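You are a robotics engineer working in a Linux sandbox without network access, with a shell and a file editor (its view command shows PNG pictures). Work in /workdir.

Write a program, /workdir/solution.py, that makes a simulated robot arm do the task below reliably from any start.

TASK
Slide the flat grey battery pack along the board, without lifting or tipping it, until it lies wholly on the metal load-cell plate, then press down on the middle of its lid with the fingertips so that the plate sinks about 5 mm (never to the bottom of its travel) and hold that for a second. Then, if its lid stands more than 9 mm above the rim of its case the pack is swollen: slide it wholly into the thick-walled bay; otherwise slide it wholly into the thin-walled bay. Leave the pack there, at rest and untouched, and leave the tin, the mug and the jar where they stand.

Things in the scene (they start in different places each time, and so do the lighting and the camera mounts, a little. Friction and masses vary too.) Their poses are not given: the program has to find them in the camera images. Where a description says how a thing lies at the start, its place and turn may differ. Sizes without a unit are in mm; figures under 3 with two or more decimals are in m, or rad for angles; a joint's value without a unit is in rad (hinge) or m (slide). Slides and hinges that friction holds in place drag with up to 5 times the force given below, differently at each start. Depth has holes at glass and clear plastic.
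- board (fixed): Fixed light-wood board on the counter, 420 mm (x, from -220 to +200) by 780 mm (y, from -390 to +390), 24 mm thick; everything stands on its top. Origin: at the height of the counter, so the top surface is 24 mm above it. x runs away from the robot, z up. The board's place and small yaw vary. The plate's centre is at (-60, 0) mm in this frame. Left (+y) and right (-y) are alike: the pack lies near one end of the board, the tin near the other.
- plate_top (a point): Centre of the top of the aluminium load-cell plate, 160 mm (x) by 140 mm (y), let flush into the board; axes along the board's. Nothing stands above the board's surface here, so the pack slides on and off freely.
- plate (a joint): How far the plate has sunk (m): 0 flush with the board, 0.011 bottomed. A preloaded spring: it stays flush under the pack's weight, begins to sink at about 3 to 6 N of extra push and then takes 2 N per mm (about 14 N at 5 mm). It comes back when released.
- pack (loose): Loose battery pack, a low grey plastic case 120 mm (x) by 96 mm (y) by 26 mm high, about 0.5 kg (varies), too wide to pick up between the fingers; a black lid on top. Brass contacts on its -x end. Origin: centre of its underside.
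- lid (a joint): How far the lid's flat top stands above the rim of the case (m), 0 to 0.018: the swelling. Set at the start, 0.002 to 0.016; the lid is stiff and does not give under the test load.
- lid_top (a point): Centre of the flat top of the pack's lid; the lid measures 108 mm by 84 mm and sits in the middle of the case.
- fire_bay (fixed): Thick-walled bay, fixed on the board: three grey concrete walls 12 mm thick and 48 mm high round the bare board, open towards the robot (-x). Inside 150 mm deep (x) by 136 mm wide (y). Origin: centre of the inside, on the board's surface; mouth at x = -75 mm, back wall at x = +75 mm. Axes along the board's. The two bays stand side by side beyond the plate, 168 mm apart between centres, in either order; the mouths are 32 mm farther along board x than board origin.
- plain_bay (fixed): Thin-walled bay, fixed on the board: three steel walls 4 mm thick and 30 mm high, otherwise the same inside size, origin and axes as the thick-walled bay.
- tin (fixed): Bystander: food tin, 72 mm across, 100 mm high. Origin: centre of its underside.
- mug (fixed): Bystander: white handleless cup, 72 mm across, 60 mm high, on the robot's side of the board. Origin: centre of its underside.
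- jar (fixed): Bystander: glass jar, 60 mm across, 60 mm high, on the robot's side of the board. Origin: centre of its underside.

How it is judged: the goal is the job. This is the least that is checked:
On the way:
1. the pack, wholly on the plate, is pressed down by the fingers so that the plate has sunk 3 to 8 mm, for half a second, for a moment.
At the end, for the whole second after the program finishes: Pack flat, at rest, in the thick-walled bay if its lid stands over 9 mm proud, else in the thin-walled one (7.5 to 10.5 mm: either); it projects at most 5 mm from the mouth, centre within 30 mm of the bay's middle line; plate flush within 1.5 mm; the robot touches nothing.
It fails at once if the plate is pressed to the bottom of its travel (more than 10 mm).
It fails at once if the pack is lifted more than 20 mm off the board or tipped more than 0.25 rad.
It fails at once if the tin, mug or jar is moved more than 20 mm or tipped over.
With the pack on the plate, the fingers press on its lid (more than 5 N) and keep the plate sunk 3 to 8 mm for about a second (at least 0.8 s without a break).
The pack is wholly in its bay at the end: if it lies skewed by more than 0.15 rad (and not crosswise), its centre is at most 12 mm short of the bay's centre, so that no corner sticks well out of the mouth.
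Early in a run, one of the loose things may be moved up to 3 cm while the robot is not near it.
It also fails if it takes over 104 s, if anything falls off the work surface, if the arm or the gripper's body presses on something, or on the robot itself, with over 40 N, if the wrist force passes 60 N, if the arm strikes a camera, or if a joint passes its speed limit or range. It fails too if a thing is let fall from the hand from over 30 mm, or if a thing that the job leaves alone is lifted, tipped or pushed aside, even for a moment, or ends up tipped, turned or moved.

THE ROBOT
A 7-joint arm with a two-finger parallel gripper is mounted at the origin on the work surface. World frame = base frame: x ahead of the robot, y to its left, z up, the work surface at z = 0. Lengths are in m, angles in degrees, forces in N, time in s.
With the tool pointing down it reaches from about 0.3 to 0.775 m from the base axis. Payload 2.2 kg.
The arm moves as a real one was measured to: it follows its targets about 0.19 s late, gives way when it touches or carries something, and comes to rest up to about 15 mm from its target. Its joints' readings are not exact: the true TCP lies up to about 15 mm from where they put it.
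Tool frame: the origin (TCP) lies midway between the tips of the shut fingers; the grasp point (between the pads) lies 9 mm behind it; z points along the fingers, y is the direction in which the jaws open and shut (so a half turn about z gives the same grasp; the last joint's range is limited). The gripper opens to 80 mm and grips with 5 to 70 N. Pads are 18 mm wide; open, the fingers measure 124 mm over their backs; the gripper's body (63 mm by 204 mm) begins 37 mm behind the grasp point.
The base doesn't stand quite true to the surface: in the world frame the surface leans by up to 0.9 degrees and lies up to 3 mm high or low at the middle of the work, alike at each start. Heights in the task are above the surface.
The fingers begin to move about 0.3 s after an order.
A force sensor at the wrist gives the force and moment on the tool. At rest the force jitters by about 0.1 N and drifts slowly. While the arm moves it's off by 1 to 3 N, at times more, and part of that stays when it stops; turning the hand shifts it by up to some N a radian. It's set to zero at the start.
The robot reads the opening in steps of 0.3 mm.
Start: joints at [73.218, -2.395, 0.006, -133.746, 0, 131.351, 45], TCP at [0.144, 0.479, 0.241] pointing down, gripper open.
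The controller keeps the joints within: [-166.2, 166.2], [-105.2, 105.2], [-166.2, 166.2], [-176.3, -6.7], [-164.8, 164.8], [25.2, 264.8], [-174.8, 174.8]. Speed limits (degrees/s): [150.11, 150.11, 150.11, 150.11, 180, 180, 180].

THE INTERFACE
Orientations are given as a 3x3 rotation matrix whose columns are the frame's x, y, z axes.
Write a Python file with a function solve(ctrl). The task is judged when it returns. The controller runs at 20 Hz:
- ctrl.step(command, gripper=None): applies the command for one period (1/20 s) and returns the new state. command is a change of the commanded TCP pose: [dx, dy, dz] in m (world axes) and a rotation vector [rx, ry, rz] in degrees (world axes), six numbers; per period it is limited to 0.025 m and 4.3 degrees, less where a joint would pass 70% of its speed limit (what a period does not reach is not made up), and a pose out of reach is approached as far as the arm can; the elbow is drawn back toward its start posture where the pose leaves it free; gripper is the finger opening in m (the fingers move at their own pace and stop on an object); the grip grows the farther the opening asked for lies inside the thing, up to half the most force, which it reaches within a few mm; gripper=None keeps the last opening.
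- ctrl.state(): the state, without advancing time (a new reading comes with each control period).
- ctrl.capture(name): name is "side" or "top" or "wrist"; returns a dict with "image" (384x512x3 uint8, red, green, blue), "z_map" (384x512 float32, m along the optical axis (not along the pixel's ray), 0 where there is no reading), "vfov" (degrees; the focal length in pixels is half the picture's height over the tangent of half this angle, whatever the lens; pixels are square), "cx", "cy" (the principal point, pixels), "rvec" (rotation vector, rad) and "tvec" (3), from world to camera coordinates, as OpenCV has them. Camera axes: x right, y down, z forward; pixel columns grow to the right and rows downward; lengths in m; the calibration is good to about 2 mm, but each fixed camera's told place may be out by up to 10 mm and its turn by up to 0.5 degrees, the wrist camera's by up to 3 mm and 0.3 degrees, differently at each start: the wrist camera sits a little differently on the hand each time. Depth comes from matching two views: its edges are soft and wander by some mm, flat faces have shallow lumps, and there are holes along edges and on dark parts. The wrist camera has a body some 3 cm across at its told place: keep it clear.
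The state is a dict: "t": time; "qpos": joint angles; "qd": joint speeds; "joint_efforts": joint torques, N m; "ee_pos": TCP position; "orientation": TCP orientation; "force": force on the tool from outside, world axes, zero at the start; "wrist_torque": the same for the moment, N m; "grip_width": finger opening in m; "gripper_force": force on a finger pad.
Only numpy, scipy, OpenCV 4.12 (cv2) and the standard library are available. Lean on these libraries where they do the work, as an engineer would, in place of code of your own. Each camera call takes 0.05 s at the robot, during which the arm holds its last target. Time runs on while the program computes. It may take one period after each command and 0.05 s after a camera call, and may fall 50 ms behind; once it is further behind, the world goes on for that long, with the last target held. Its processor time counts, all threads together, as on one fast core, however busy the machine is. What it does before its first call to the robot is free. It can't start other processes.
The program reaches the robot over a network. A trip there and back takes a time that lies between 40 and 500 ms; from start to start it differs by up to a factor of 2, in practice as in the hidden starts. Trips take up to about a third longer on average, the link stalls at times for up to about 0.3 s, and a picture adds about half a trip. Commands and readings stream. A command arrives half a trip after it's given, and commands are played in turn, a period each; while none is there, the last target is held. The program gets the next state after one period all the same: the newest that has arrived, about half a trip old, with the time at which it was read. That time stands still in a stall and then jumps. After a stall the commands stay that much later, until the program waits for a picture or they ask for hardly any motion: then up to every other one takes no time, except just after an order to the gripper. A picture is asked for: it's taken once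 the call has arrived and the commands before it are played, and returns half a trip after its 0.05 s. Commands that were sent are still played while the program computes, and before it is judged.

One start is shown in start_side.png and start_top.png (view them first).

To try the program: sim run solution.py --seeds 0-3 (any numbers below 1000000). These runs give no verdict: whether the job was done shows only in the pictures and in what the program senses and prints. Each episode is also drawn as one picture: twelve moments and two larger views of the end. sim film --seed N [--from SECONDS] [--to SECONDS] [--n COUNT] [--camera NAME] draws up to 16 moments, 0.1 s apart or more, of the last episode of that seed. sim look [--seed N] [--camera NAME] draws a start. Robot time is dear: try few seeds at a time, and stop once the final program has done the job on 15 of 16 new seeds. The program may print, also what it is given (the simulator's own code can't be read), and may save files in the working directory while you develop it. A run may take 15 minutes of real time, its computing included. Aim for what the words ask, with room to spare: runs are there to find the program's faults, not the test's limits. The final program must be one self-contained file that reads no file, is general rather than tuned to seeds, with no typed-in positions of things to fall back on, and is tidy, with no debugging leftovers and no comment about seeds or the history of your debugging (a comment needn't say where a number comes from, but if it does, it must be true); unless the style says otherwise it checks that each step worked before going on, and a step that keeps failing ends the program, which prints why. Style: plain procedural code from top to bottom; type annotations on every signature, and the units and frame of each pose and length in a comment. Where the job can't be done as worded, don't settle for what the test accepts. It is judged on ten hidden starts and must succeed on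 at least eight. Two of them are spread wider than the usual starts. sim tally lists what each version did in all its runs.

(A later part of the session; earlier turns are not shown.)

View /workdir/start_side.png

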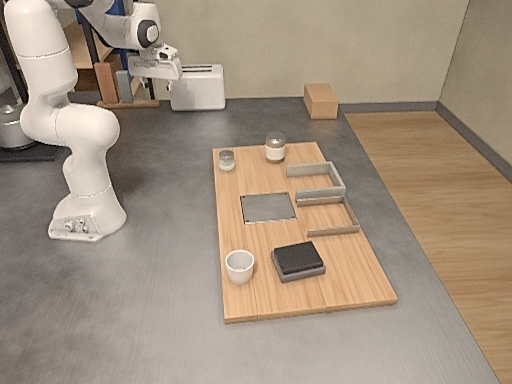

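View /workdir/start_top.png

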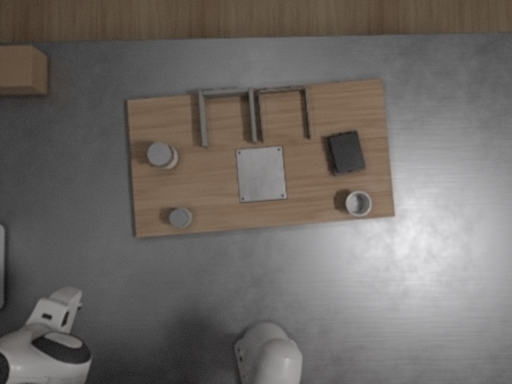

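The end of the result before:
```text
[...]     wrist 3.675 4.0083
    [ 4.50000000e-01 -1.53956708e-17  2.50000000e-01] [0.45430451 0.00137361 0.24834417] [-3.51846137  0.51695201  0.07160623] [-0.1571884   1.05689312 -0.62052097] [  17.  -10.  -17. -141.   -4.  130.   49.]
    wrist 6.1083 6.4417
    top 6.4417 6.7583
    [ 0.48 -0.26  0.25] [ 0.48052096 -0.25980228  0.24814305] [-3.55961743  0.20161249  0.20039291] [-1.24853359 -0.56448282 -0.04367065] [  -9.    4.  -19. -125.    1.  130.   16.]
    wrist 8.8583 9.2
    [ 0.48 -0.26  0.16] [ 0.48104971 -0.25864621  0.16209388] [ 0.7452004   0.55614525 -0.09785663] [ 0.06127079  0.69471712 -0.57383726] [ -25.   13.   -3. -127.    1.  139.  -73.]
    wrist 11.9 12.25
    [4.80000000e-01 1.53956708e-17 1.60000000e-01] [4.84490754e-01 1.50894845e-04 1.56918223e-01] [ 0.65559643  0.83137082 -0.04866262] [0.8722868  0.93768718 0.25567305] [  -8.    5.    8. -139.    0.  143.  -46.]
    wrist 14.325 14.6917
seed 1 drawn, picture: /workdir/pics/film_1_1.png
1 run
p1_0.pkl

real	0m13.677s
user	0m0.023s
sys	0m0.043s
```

```bash
cd /workdir; cat > dev/v.py <<'E'
import pickle,cv2,numpy as np,sys
caps,log=pickle.load(open(sys.argv[1],'rb'))
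rows=[]
for c in caps:
    R=cv2.Rodrigues(np.array(c['rvec'],float))[0];t=np.array(c['tvec']);C=-R.T@t
    s=c['state']
    print(c['name'],c['vfov'],c['cx'],c['cy'],C.round(4))
    if c['name']=='wrist':
        O=np.array(s['orientation']);print((O.T@(C-s['ee_pos'])).round(4),(O.T@R.T).round(4).tolist())
    z=c['z_map'];f=192/np.tan(np.radians(c['vfov'])/2)
    v,u=np.mgrid[:384,:512]
    P=np.stack([(u-c['cx'])/f*z,(v-c['cy'])/f*z,z],-1)@R+C
    h=cv2.applyColorMap(np.clip((P[...,2]-0.01)/0.07*255,0,255).astype('u1'),cv2.COLORMAP_TURBO);h[z==0]=0
    rows.append(np.hstack([c['image'][...,::-1],h]))
if len(rows)%2: rows.append(rows[0]*0)
cv2.imwrite('m.png',np.vstack([np.hstack(rows[k:k+2]) for k in range(0,len(rows),2)]))
E
python3 dev/v.py data/p1_0.pkl
```

View /workdir/m.png

```text
top 50.875622763620925 256.7285838808715 188.13311906710936 [3.8080e-01 1.2000e-03 1.2256e+00]
side 54.35861903128638 258.4290874329114 191.03839211281465 [ 0.438  -0.9071  0.7463]
wrist 48.1529224450506 253.7097265211417 193.66092153478633 [0.1562 0.5643 0.3348]
[ 0.0851 -0.0134 -0.0928] [[0.0008, -0.9246, -0.3809], [1.0, 0.0007, 0.0005], [-0.0002, -0.3809, 0.9246]]
wrist 48.1529224450506 253.7097265211417 193.66092153478633 [0.5637 0.272  0.3429]
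[ 0.0851 -0.0135 -0.0929] [[0.0011, -0.9248, -0.3805], [1.0, 0.0008, 0.0011], [-0.0007, -0.3805, 0.9248]]
wrist 48.1529224450506 253.7097265211417 193.66092153478633 [0.5411 0.0136 0.3397]
[ 0.0853 -0.0136 -0.0927] [[0.0001, -0.9245, -0.3811], [1.0, 0.0008, -0.0017], [0.0019, -0.3811, 0.9245]]
top 50.875622763620925 256.7285838808715 188.13311906710936 [3.8080e-01 1.2000e-03 1.2256e+00]
wrist 48.1529224450506 253.7097265211417 193.66092153478633 [ 0.5647 -0.245   0.3415]
[ 0.0851 -0.0136 -0.0929] [[0.001, -0.9245, -0.3811], [1.0, 0.0005, 0.0013], [-0.0011, -0.3811, 0.9245]]
wrist 48.1529224450506 253.7097265211417 193.66092153478633 [ 0.4696 -0.1735  0.2552]
[ 0.0851 -0.0134 -0.0928] [[0.0008, -0.9245, -0.3812], [1.0, 0.0008, 0.0003], [0.0, -0.3812, 0.9245]]
wrist 48.1529224450506 253.7097265211417 193.66092153478633 [0.4722 0.0841 0.2511]
[ 0.085  -0.0134 -0.0929] [[0.0005, -0.9248, -0.3804], [1.0, 0.0004, 0.0004], [-0.0002, -0.3804, 0.9248]]
```

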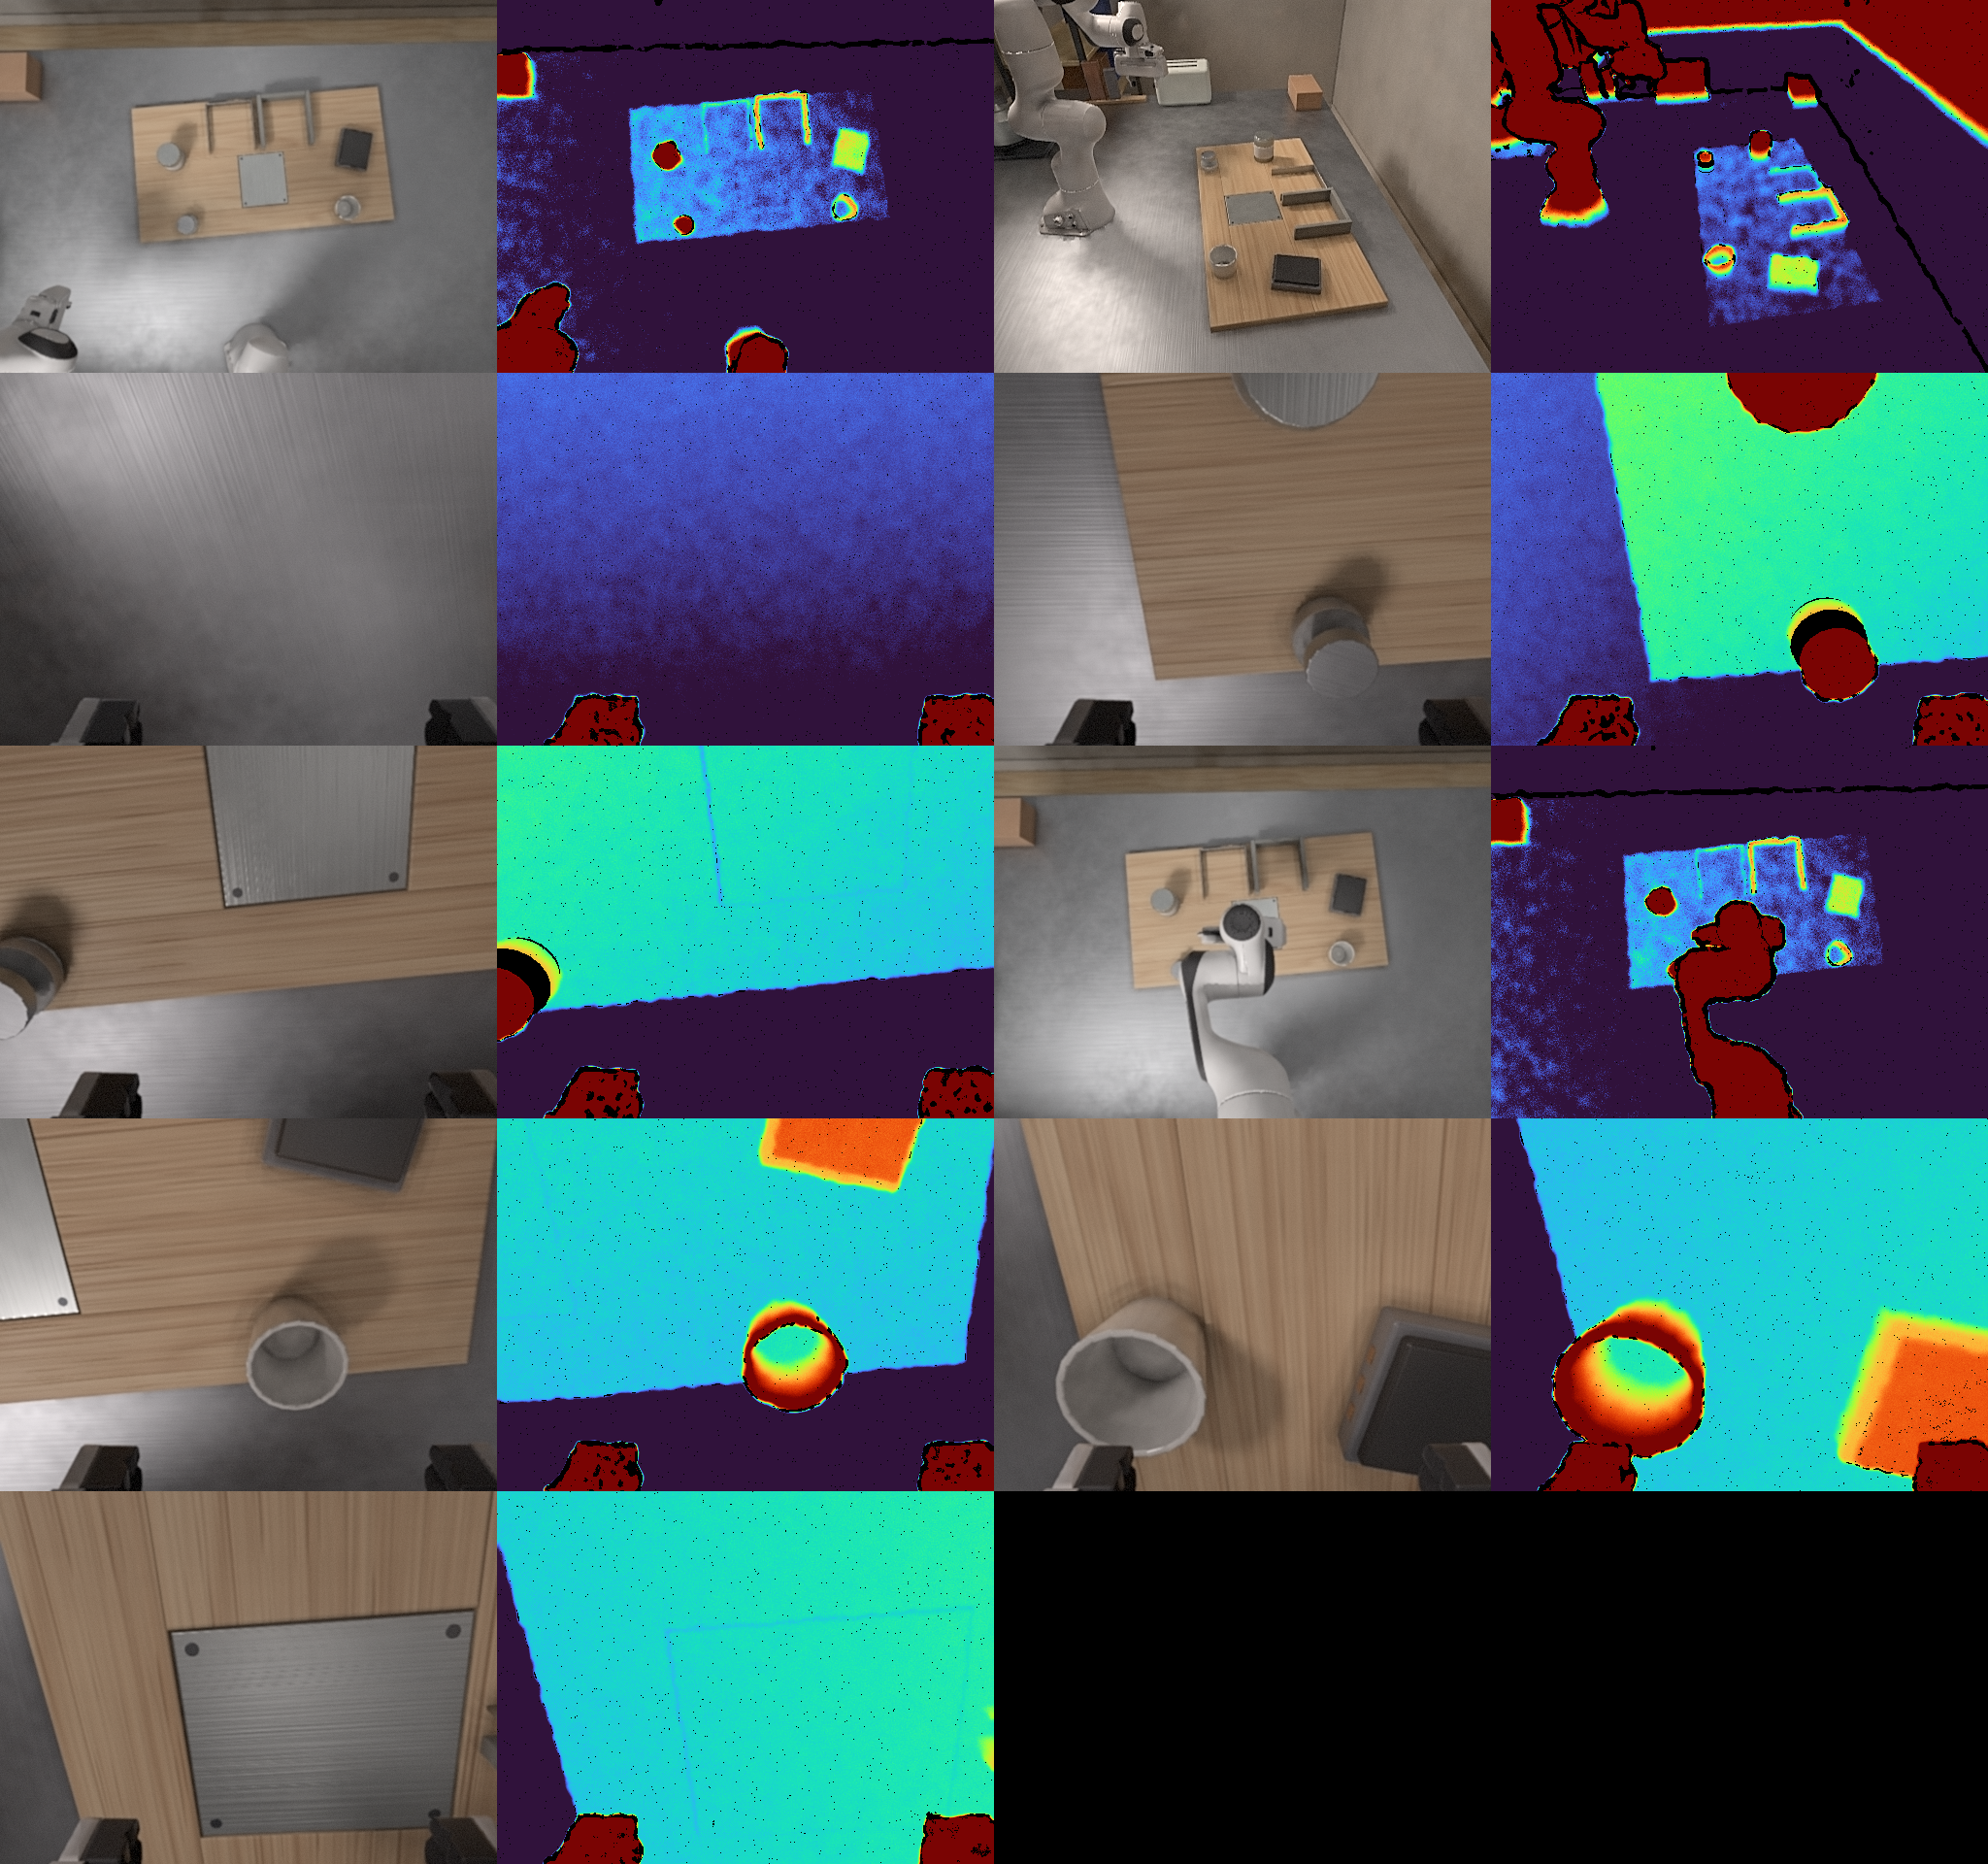

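```bash
cd /workdir; for s in $(seq 10 49); do sim look --seed $s --camera top >/dev/null; done; cat > dev/lay.py <<'E'
import cv2,numpy as np
out=[]
for i in list(range(1,7))+list(range(8,48)):
    I=cv2.imread(f'pics/look_{i}.png'); f=I.astype(float)
    m=((f[...,2]-f[...,0])/(f.sum(2)+1)>0.09).astype('u1')
    m=cv2.morphologyEx(m,cv2.MORPH_CLOSE,np.ones((5,5)))
    n,l,st,ce=cv2.connectedComponentsWithStats(m)
    k=min([k for k in range(1,n) if st[k,4]>12000],key=lambda k:np.hypot(*(ce[k]-[256,170])))
    (cx,cy),(w,h),a=cv2.minAreaRect(np.argwhere(l==k)[:,::-1].astype('f4'))
    if w<h: w,h,a=h,w,a-90
    s=390/w
    M=cv2.getRotationMatrix2D((cx,cy),a,s);M[:,2]+=[205-cx,115-cy]
    W=cv2.warpAffine(I,M,(410,230))
    if W[60:130,20:110].mean(2).clip(0,70).mean()>W[60:130,300:390].mean(2).clip(0,70).mean(): W=W[:,::-1].copy()
    out.append(W)
mn=np.min(out,0)
out+= [mn, np.mean(out,0).astype('u1')]
cv2.imwrite('m.png',np.vstack([np.hstack(out[k:k+5]+[out[0]*0]*(5-len(out[k:k+5]))) for k in range(0,len(out),5)]))
E
python3 dev/lay.py
```

View /workdir/m.png

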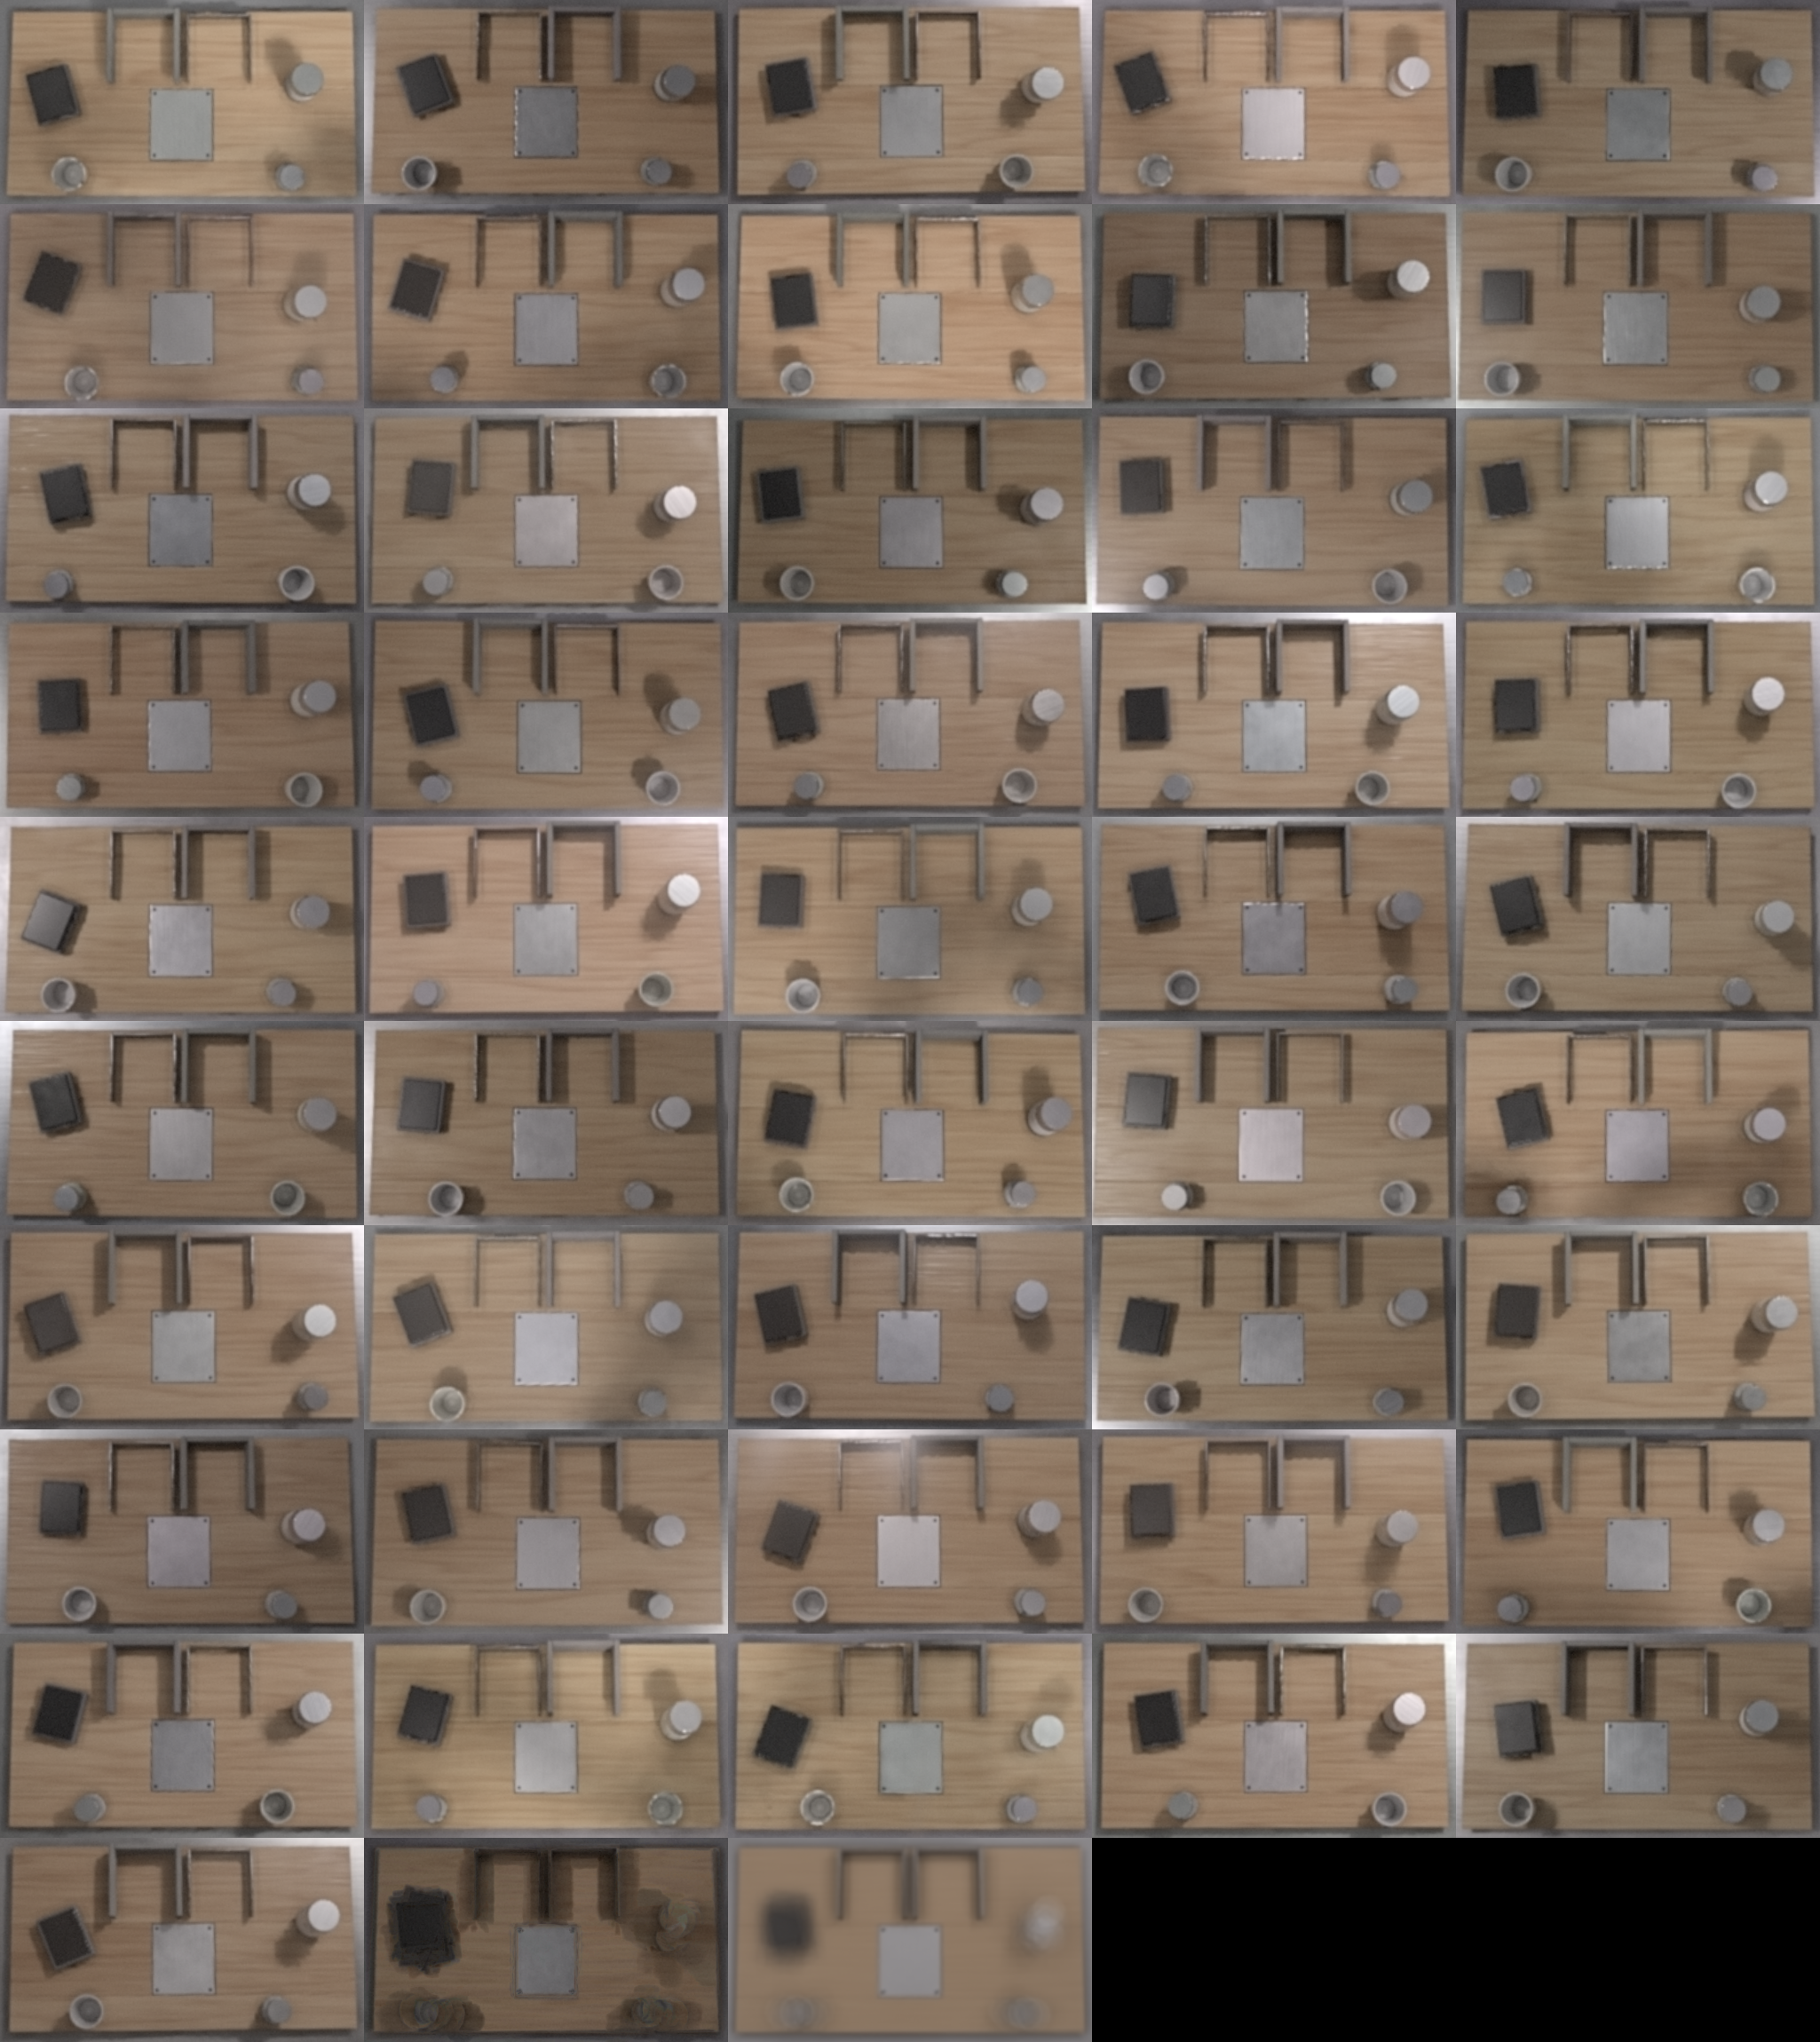

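```bash
cd /workdir; cat > dev/probe2.py <<'E'
import pickle, os, time
def solve(ctrl):
    c=ctrl.capture('top'); c['name']='top'; c['state']=ctrl.state(); print(c['state']['t'])
    k=len(os.listdir('/workdir/data'))
    pickle.dump(([c],[]),open(f'/workdir/data/top_{int(c["image"].sum())}.pkl','wb'))
E
time sim run dev/probe2.py --seeds 10-21 | grep -v -e peaks -e drawn -e printed| paste - - ; ls data
```

```text
seed 10: ran (1.57 s)	    0.2
seed 11: ran (1.54 s)	    0.1833
seed 12: ran (1.61 s)	    0.2167
seed 13: ran (1.64 s)	    0.2417
seed 14: ran (1.63 s)	    0.2417
seed 15: ran (1.53 s)	    0.175
seed 16: ran (1.59 s)	    0.2167
seed 17: ran (1.62 s)	    0.2333
seed 18: ran (1.58 s)	    0.2083
seed 19: ran (1.55 s)	    0.1917
seed 20: ran (1.52 s)	    0.175
seed 21: ran (1.61 s)	    0.225
12 run	
p1_0.pkl
top_58405407.pkl
top_61440740.pkl
top_61926839.pkl
top_62032644.pkl
top_62283260.pkl
top_64128323.pkl
top_64563660.pkl
top_64714137.pkl
top_64962193.pkl
top_68768008.pkl
top_70743436.pkl
top_72528538.pkl

real	0m14.102s
user	0m0.034s
sys	0m0.008s
```

```bash
cd /workdir; cat > dev/plot.py <<'E'
import cv2,numpy as np
def plot(panels,name='m.png',W=1600,H=220):
    out=[]
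    for title,t,ys in panels:
        I=np.full((H,W,3),255,'u1'); ys=np.asarray(ys,float).reshape(len(t),-1); t=np.asarray(t)
        lo,hi=np.nanmin(ys),np.nanmax(ys); hi+=1e-9
        X=lambda a:(50+(a-t.min())/(t.max()-t.min())*(W-60)); Y=lambda a:(H-15-(a-lo)/(hi-lo)*(H-30))
        for v in np.linspace(lo,hi,6): cv2.line(I,(50,int(Y(v))),(W,int(Y(v))),(225,)*3); cv2.putText(I,f'{v:.1f}',(0,int(Y(v))),0,.4,(0,0,0))
        st=max(1,int(np.ptp(t)/25))
        for v in range(int(t.min()),int(t.max())+1,st): cv2.line(I,(int(X(v)),0),(int(X(v)),H),(225,)*3); cv2.putText(I,str(v),(int(X(v)),H-2),0,.4,(0,0,0))
        for k in range(ys.shape[1]): cv2.polylines(I,[np.c_[X(t),Y(ys[:,k])].astype('i4')],False,[(0,0,220),(0,160,0),(220,0,0),(0,0,0)][k%4],1,cv2.LINE_AA)
        cv2.putText(I,title,(60,14),0,.5,(0,0,0)); out.append(I)
    cv2.imwrite(name,np.vstack(out))
E
cat > dev/a.py <<'E'
import pickle,numpy as np,cv2,sys
sys.path.insert(0,'dev')
from plot import plot
caps,log=pickle.load(open('data/p1_0.pkl','rb'))
P=np.array([l[0] for l in log]);E=np.array([l[1]['ee_pos'] for l in log]);F=np.array([l[1]['force'] for l in log]);t=np.array([l[1]['t'] for l in log])
d=7
plot([('cmd',t,P*1e3),('err lag7',t[d:],(E[d:]-P[:-d])*1e3),('F',t,F),('dt',t[1:],np.diff(t)*1e3)])
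for c in caps:
    if c['name']!='wrist':continue
    R=cv2.Rodrigues(np.array(c['rvec'],float))[0];C=-R.T@c['tvec']
    z=c['z_map'];f=192/np.tan(np.radians(c['vfov'])/2)
    v,u=np.mgrid[:384,:512]
    Q=(np.stack([(u-c['cx'])/f*z,(v-c['cy'])/f*z,z],-1)@R+C)
    ee=c['state']['ee_pos']
    A=np.concatenate([Q[...,:2]-ee[:2],np.ones((384,512,1))],-1)
    m=(z>0)&(abs(Q[...,2]-np.median(Q[...,2]))<.008)
    for k in range(4):
        w=np.linalg.lstsq(A[m],Q[m][:,2],rcond=None)[0]; r=Q[...,2]-A@w; m=(z>0)&(abs(r)<.003)
    print(ee.round(3),w.round(4),r[m].std())
    m=(r>.028)&(r<.045)&(z>0)
    if m.sum()>3000: print('lid',np.percentile(r[m],[10,25,50,75,90]))
E
python3 dev/a.py
```

View /workdir/m.png

```text
[0.145 0.479 0.242] [0.0065 0.0309 0.0148] 0.0007730780824190637
[0.481 0.257 0.248] [0.0181 0.0211 0.0364] 0.0007703513508533838
[0.454 0.    0.249] [0.0187 0.0142 0.0319] 0.0007936667745675393
[ 0.481 -0.26   0.248] [0.0153 0.0017 0.0299] 0.0007861126933806713
lid [0.03215969 0.03425145 0.03502785 0.03580308 0.0374787 ]
[ 0.481 -0.259  0.162] [ 0.0154 -0.0032  0.0301] 0.0007018351208159944
lid [0.03155161 0.03417662 0.03490269 0.03558692 0.03966729]
[0.484 0.    0.157] [0.0194 0.007  0.0324] 0.0007154664434499691
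```

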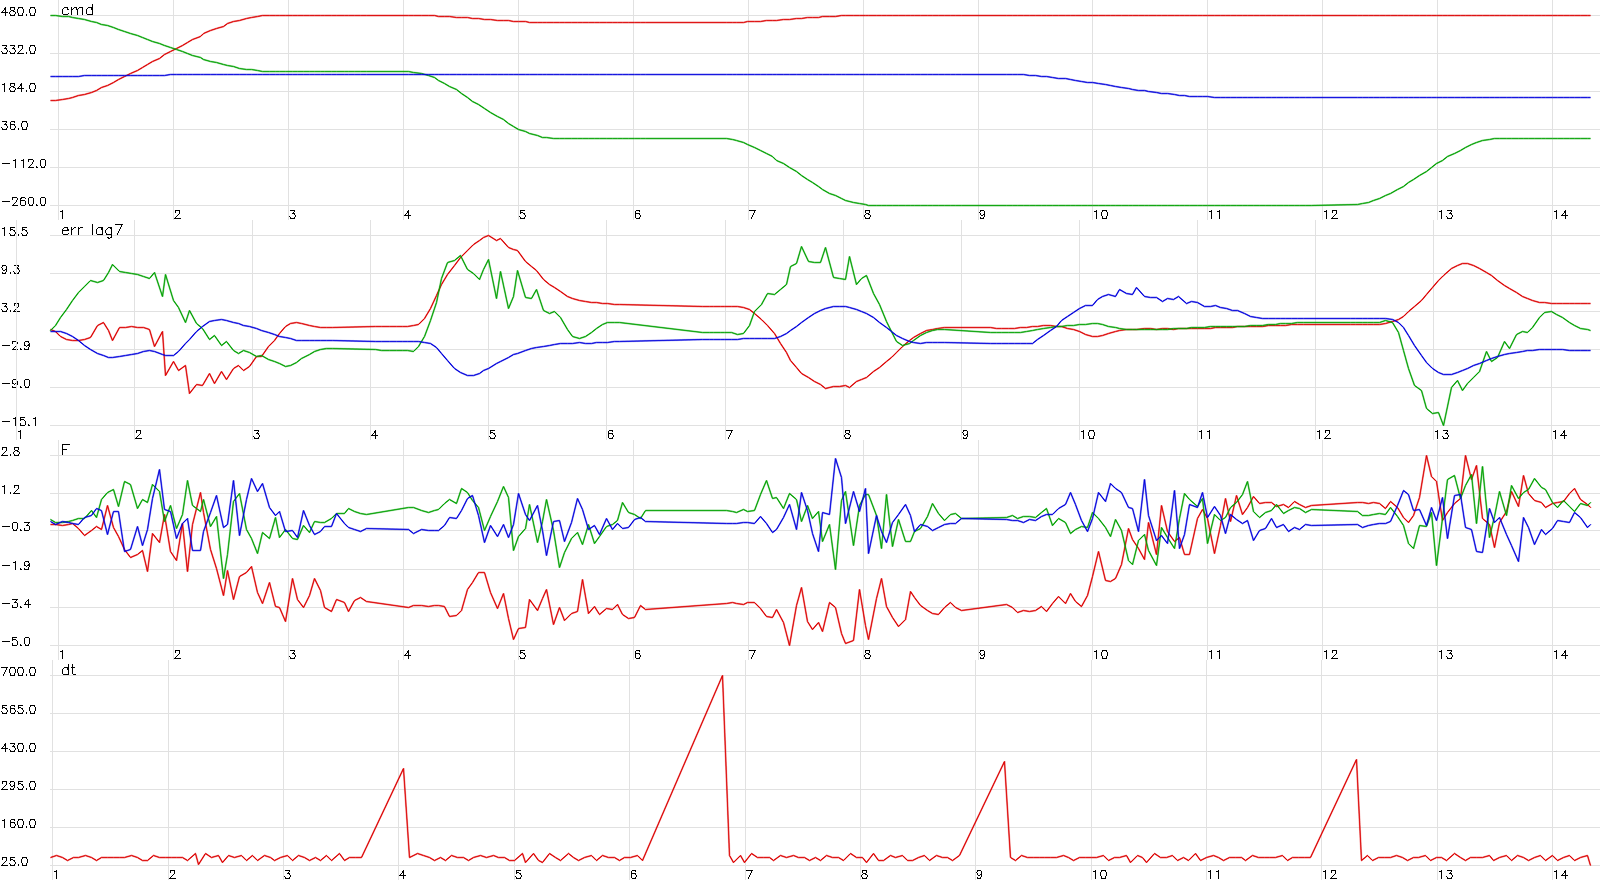

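```bash
cd /workdir; cat > dev/b.py <<'E'
import pickle,numpy as np,cv2,sys,glob,time
outs=[]
for fn in sorted(glob.glob('data/top_*'))+['data/p1_0.pkl']:
    c=pickle.load(open(fn,'rb'))[0][0]
    R=cv2.Rodrigues(np.array(c['rvec'],float))[0];C=-R.T@c['tvec']
    z=c['z_map'];f=192/np.tan(np.radians(c['vfov'])/2)
    v,u=np.mgrid[:384,:512]
    D=np.stack([(u-c['cx'])/f,(v-c['cy'])/f,z*0+1],-1)@R;Q=C+D*z[...,None]
    I=cv2.GaussianBlur(c['image'].astype('f4'),(3,3),0);ch=(I[...,0]-I[...,2])/(I.sum(2)+1)
    lev=(z>0)&(abs(Q[...,2]-.012)<.045)&(Q[...,0]>.2)
    th=cv2.threshold(np.clip(ch[lev]*500+100,0,255).astype('u1'),0,1,cv2.THRESH_OTSU)[0];th=(th-100)/500
    m=(lev&(ch>th)).astype('u1')
    n,l,st,_=cv2.connectedComponentsWithStats(m);m=l==1+np.argmax(st[1:,4]);m0=m
    A=np.dstack([Q[...,:2],z*0+1])
    for k in range(3):
        w=np.linalg.lstsq(A[m],Q[m][:,2],rcond=None)[0]; r=Q[...,2]-A@w; m=m0&(abs(r)<.006)
    nrm=np.array([-w[0],-w[1],1]);G=C+D*((w[2]-nrm@C)/(D@nrm))[...,None]
    (cx,cy),(a,b),an=cv2.minAreaRect(G[m0][:,:2].astype('f4'))
    if a>b:a,b,an=b,a,an-90
    an=(an+90)%180-90
    pm=cv2.morphologyEx(((r>.018)&(r<.055)&(z>0)).astype('u1'),cv2.MORPH_CLOSE,np.ones((3,3)));pm=cv2.morphologyEx(pm,cv2.MORPH_OPEN,cv2.getStructuringElement(2,(23,23)))
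    n,l,st,_=cv2.connectedComponentsWithStats(pm)
    ks=[k for k in range(1,n) if np.hypot(*(Q[l==k][:,:2].mean(0)-[cx,cy]))<.4]
    k=max(ks,key=lambda k:st[k,4]);p=Q[l==k].mean(0)
    print(np.round([th,np.median(ch[m0]),cx,cy,a,b,an],3),'pack',p.round(3),'reach',np.hypot(p[0]+.09,p[1]).round(3),r[m].std().round(4))
    h=cv2.applyColorMap(np.clip((r+.01)/0.08*255,0,255).astype('u1'),cv2.COLORMAP_TURBO);h[z==0]=0
    outs.append(np.vstack([h[60:290,90:440],cv2.cvtColor((np.clip(ch*1200,0,255)).astype('u1'),8)[60:290,90:440]]))
outs+=[outs[0]*0]*2
cv2.imwrite('m.png',np.vstack([np.hstack(outs[k:k+5]) for k in (0,5,10)]))
E
python3 dev/b.py
```

View /workdir/m.png

```text
[ 0.058  0.121  0.559 -0.041  0.424  0.787 -1.413] pack [0.578 0.224 0.156] reach 0.705 0.0027
[ 0.052  0.109  0.55   0.027  0.43   0.786 -3.949] pack [ 0.533 -0.225  0.073] reach 0.663 0.0027
[ 0.048  0.105  0.473  0.025  0.43   0.792 -1.18 ] pack [0.524 0.312 0.058] reach 0.688 0.0027
[0.05  0.109 0.459 0.075 0.428 0.787 3.411] pack [ 0.508 -0.173  0.068] reach 0.623 0.0027
[ 0.054  0.124  0.573 -0.074  0.426  0.785 -3.431] pack [0.621 0.211 0.065] reach 0.742 0.0027
[ 0.056  0.117  0.552  0.016  0.425  0.784 -3.225] pack [0.571 0.278 0.07 ] reach 0.717 0.0027
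[ 0.06   0.122  0.528  0.123  0.426  0.787 -3.619] pack [ 0.524 -0.145  0.055] reach 0.631 0.0027
[0.054 0.117 0.555 0.037 0.427 0.789 0.456] pack [0.545 0.294 0.058] reach 0.7 0.0027
[ 0.054  0.115  0.567  0.036  0.422  0.78  -2.195] pack [0.591 0.321 0.07 ] reach 0.753 0.0027
[ 0.048  0.107  0.59  -0.072  0.427  0.787 -3.864] pack [0.653 0.219 0.05 ] reach 0.774 0.0027
[ 0.064  0.125  0.555 -0.071  0.429  0.786 -4.11 ] pack [0.575 0.187 0.064] reach 0.691 0.0027
[ 0.052  0.105  0.476 -0.008  0.425  0.784 -4.294] pack [0.539 0.236 0.067] reach 0.672 0.0027
[ 0.056  0.117  0.553 -0.017  0.43   0.787  3.991] pack [ 0.582 -0.298  0.048] reach 0.735 0.0028
```

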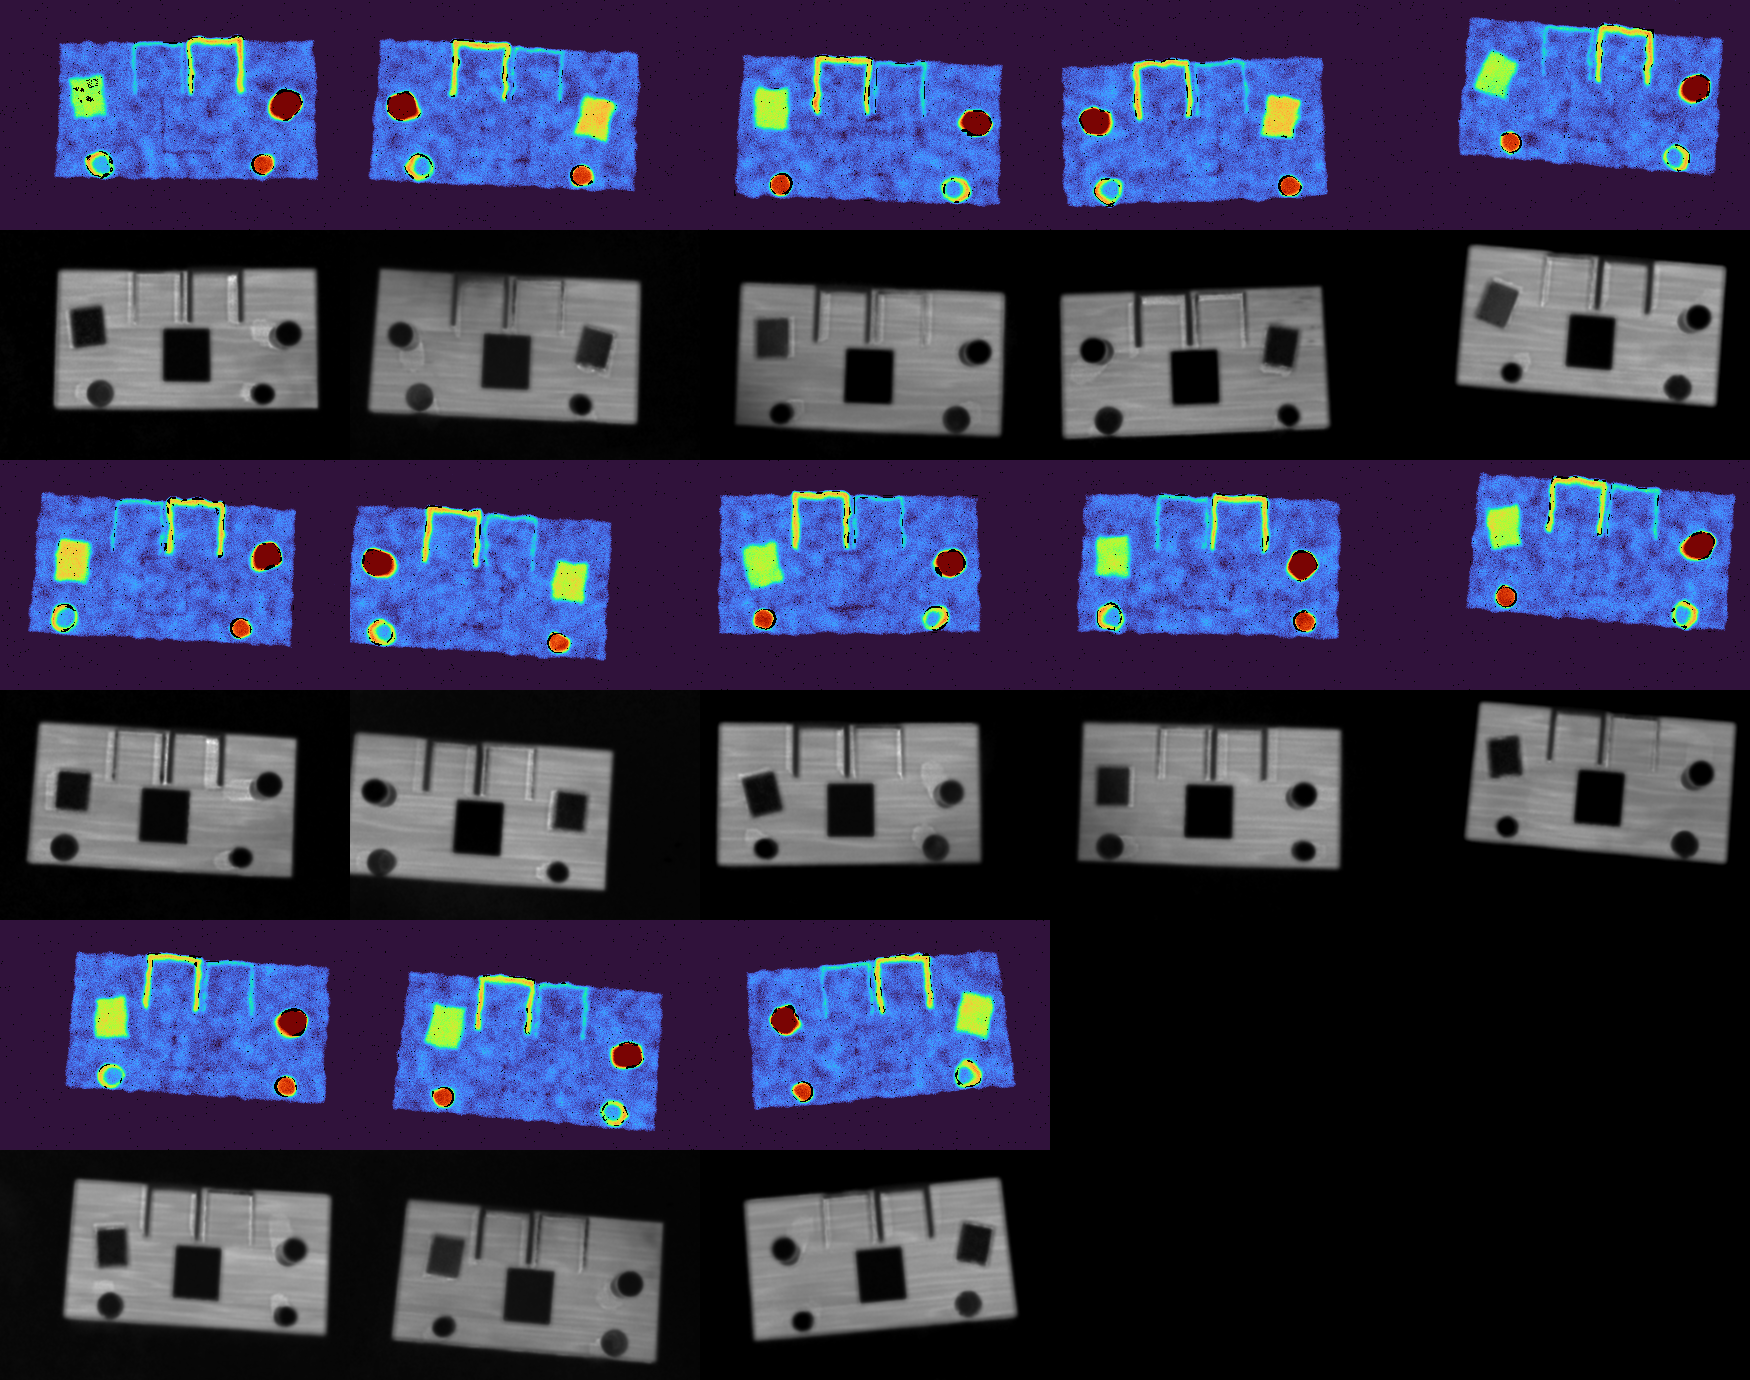

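```bash
cd /workdir; cat > dev/c.py <<'E'
import pickle,numpy as np,cv2,sys
sys.path.insert(0,'dev')
from plot import plot
caps,log=pickle.load(open('data/p1_0.pkl','rb'))
c=caps[7]
R=cv2.Rodrigues(np.array(c['rvec'],float))[0];C=-R.T@c['tvec']
z=c['z_map'];f=192/np.tan(np.radians(c['vfov'])/2)
v,u=np.mgrid[:384,:512]
Q=(np.stack([(u-c['cx'])/f*z,(v-c['cy'])/f*z,z],-1)@R+C)
A=np.dstack([Q[...,:2],z*0+1]);m=(z>0)&(abs(Q[...,2]-np.median(Q[...,2]))<.008)
for k in range(4):
    w=np.linalg.lstsq(A[m],Q[m][:,2],rcond=None)[0]; r=Q[...,2]-A@w; m=(z>0)&(abs(r)<.003)
r[z==0]=0
r=cv2.medianBlur(r.astype('f4'),5)
plot([('row',Q[270,330:,0][z[270,330:]>0]*1e3,r[270,330:][z[270,330:]>0]*1e3),('col',Q[160:330,460,1][z[160:330,460]>0]*1e3,r[160:330,460][z[160:330,460]>0]*1e3)],W=1536,H=300)
h=cv2.applyColorMap(np.clip((r-.02)/0.02*255,0,255).astype('u1'),cv2.COLORMAP_TURBO)
I=np.hstack([cv2.resize(x[170:,320:],None,fx=4,fy=4) for x in (cv2.convertScaleAbs(c['image'][...,::-1],alpha=2),h)])
cv2.imwrite('m.png',np.vstack([I,cv2.imread('m.png')]))
for c in caps:
  I=c['image'].astype(float);ch=(I[...,0]-I[...,2])/(I.sum(2)+1);print(c['name'],np.percentile(ch,[5,25,50,75,95]).round(3))
E
python3 dev/c.py
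```

View /workdir/m.png

```text
top [-0.003 -0.002  0.     0.08   0.128]
side [0.025 0.03  0.056 0.081 0.177]
wrist [0.003 0.004 0.006 0.008 0.022]
wrist [0.004 0.006 0.116 0.133 0.144]
wrist [0.004 0.011 0.086 0.13  0.146]
top [-0.003 -0.002  0.     0.069  0.128]
wrist [0.005 0.018 0.121 0.137 0.15 ]
wrist [0.009 0.035 0.134 0.142 0.154]
wrist [0.009 0.013 0.125 0.136 0.15 ]
```

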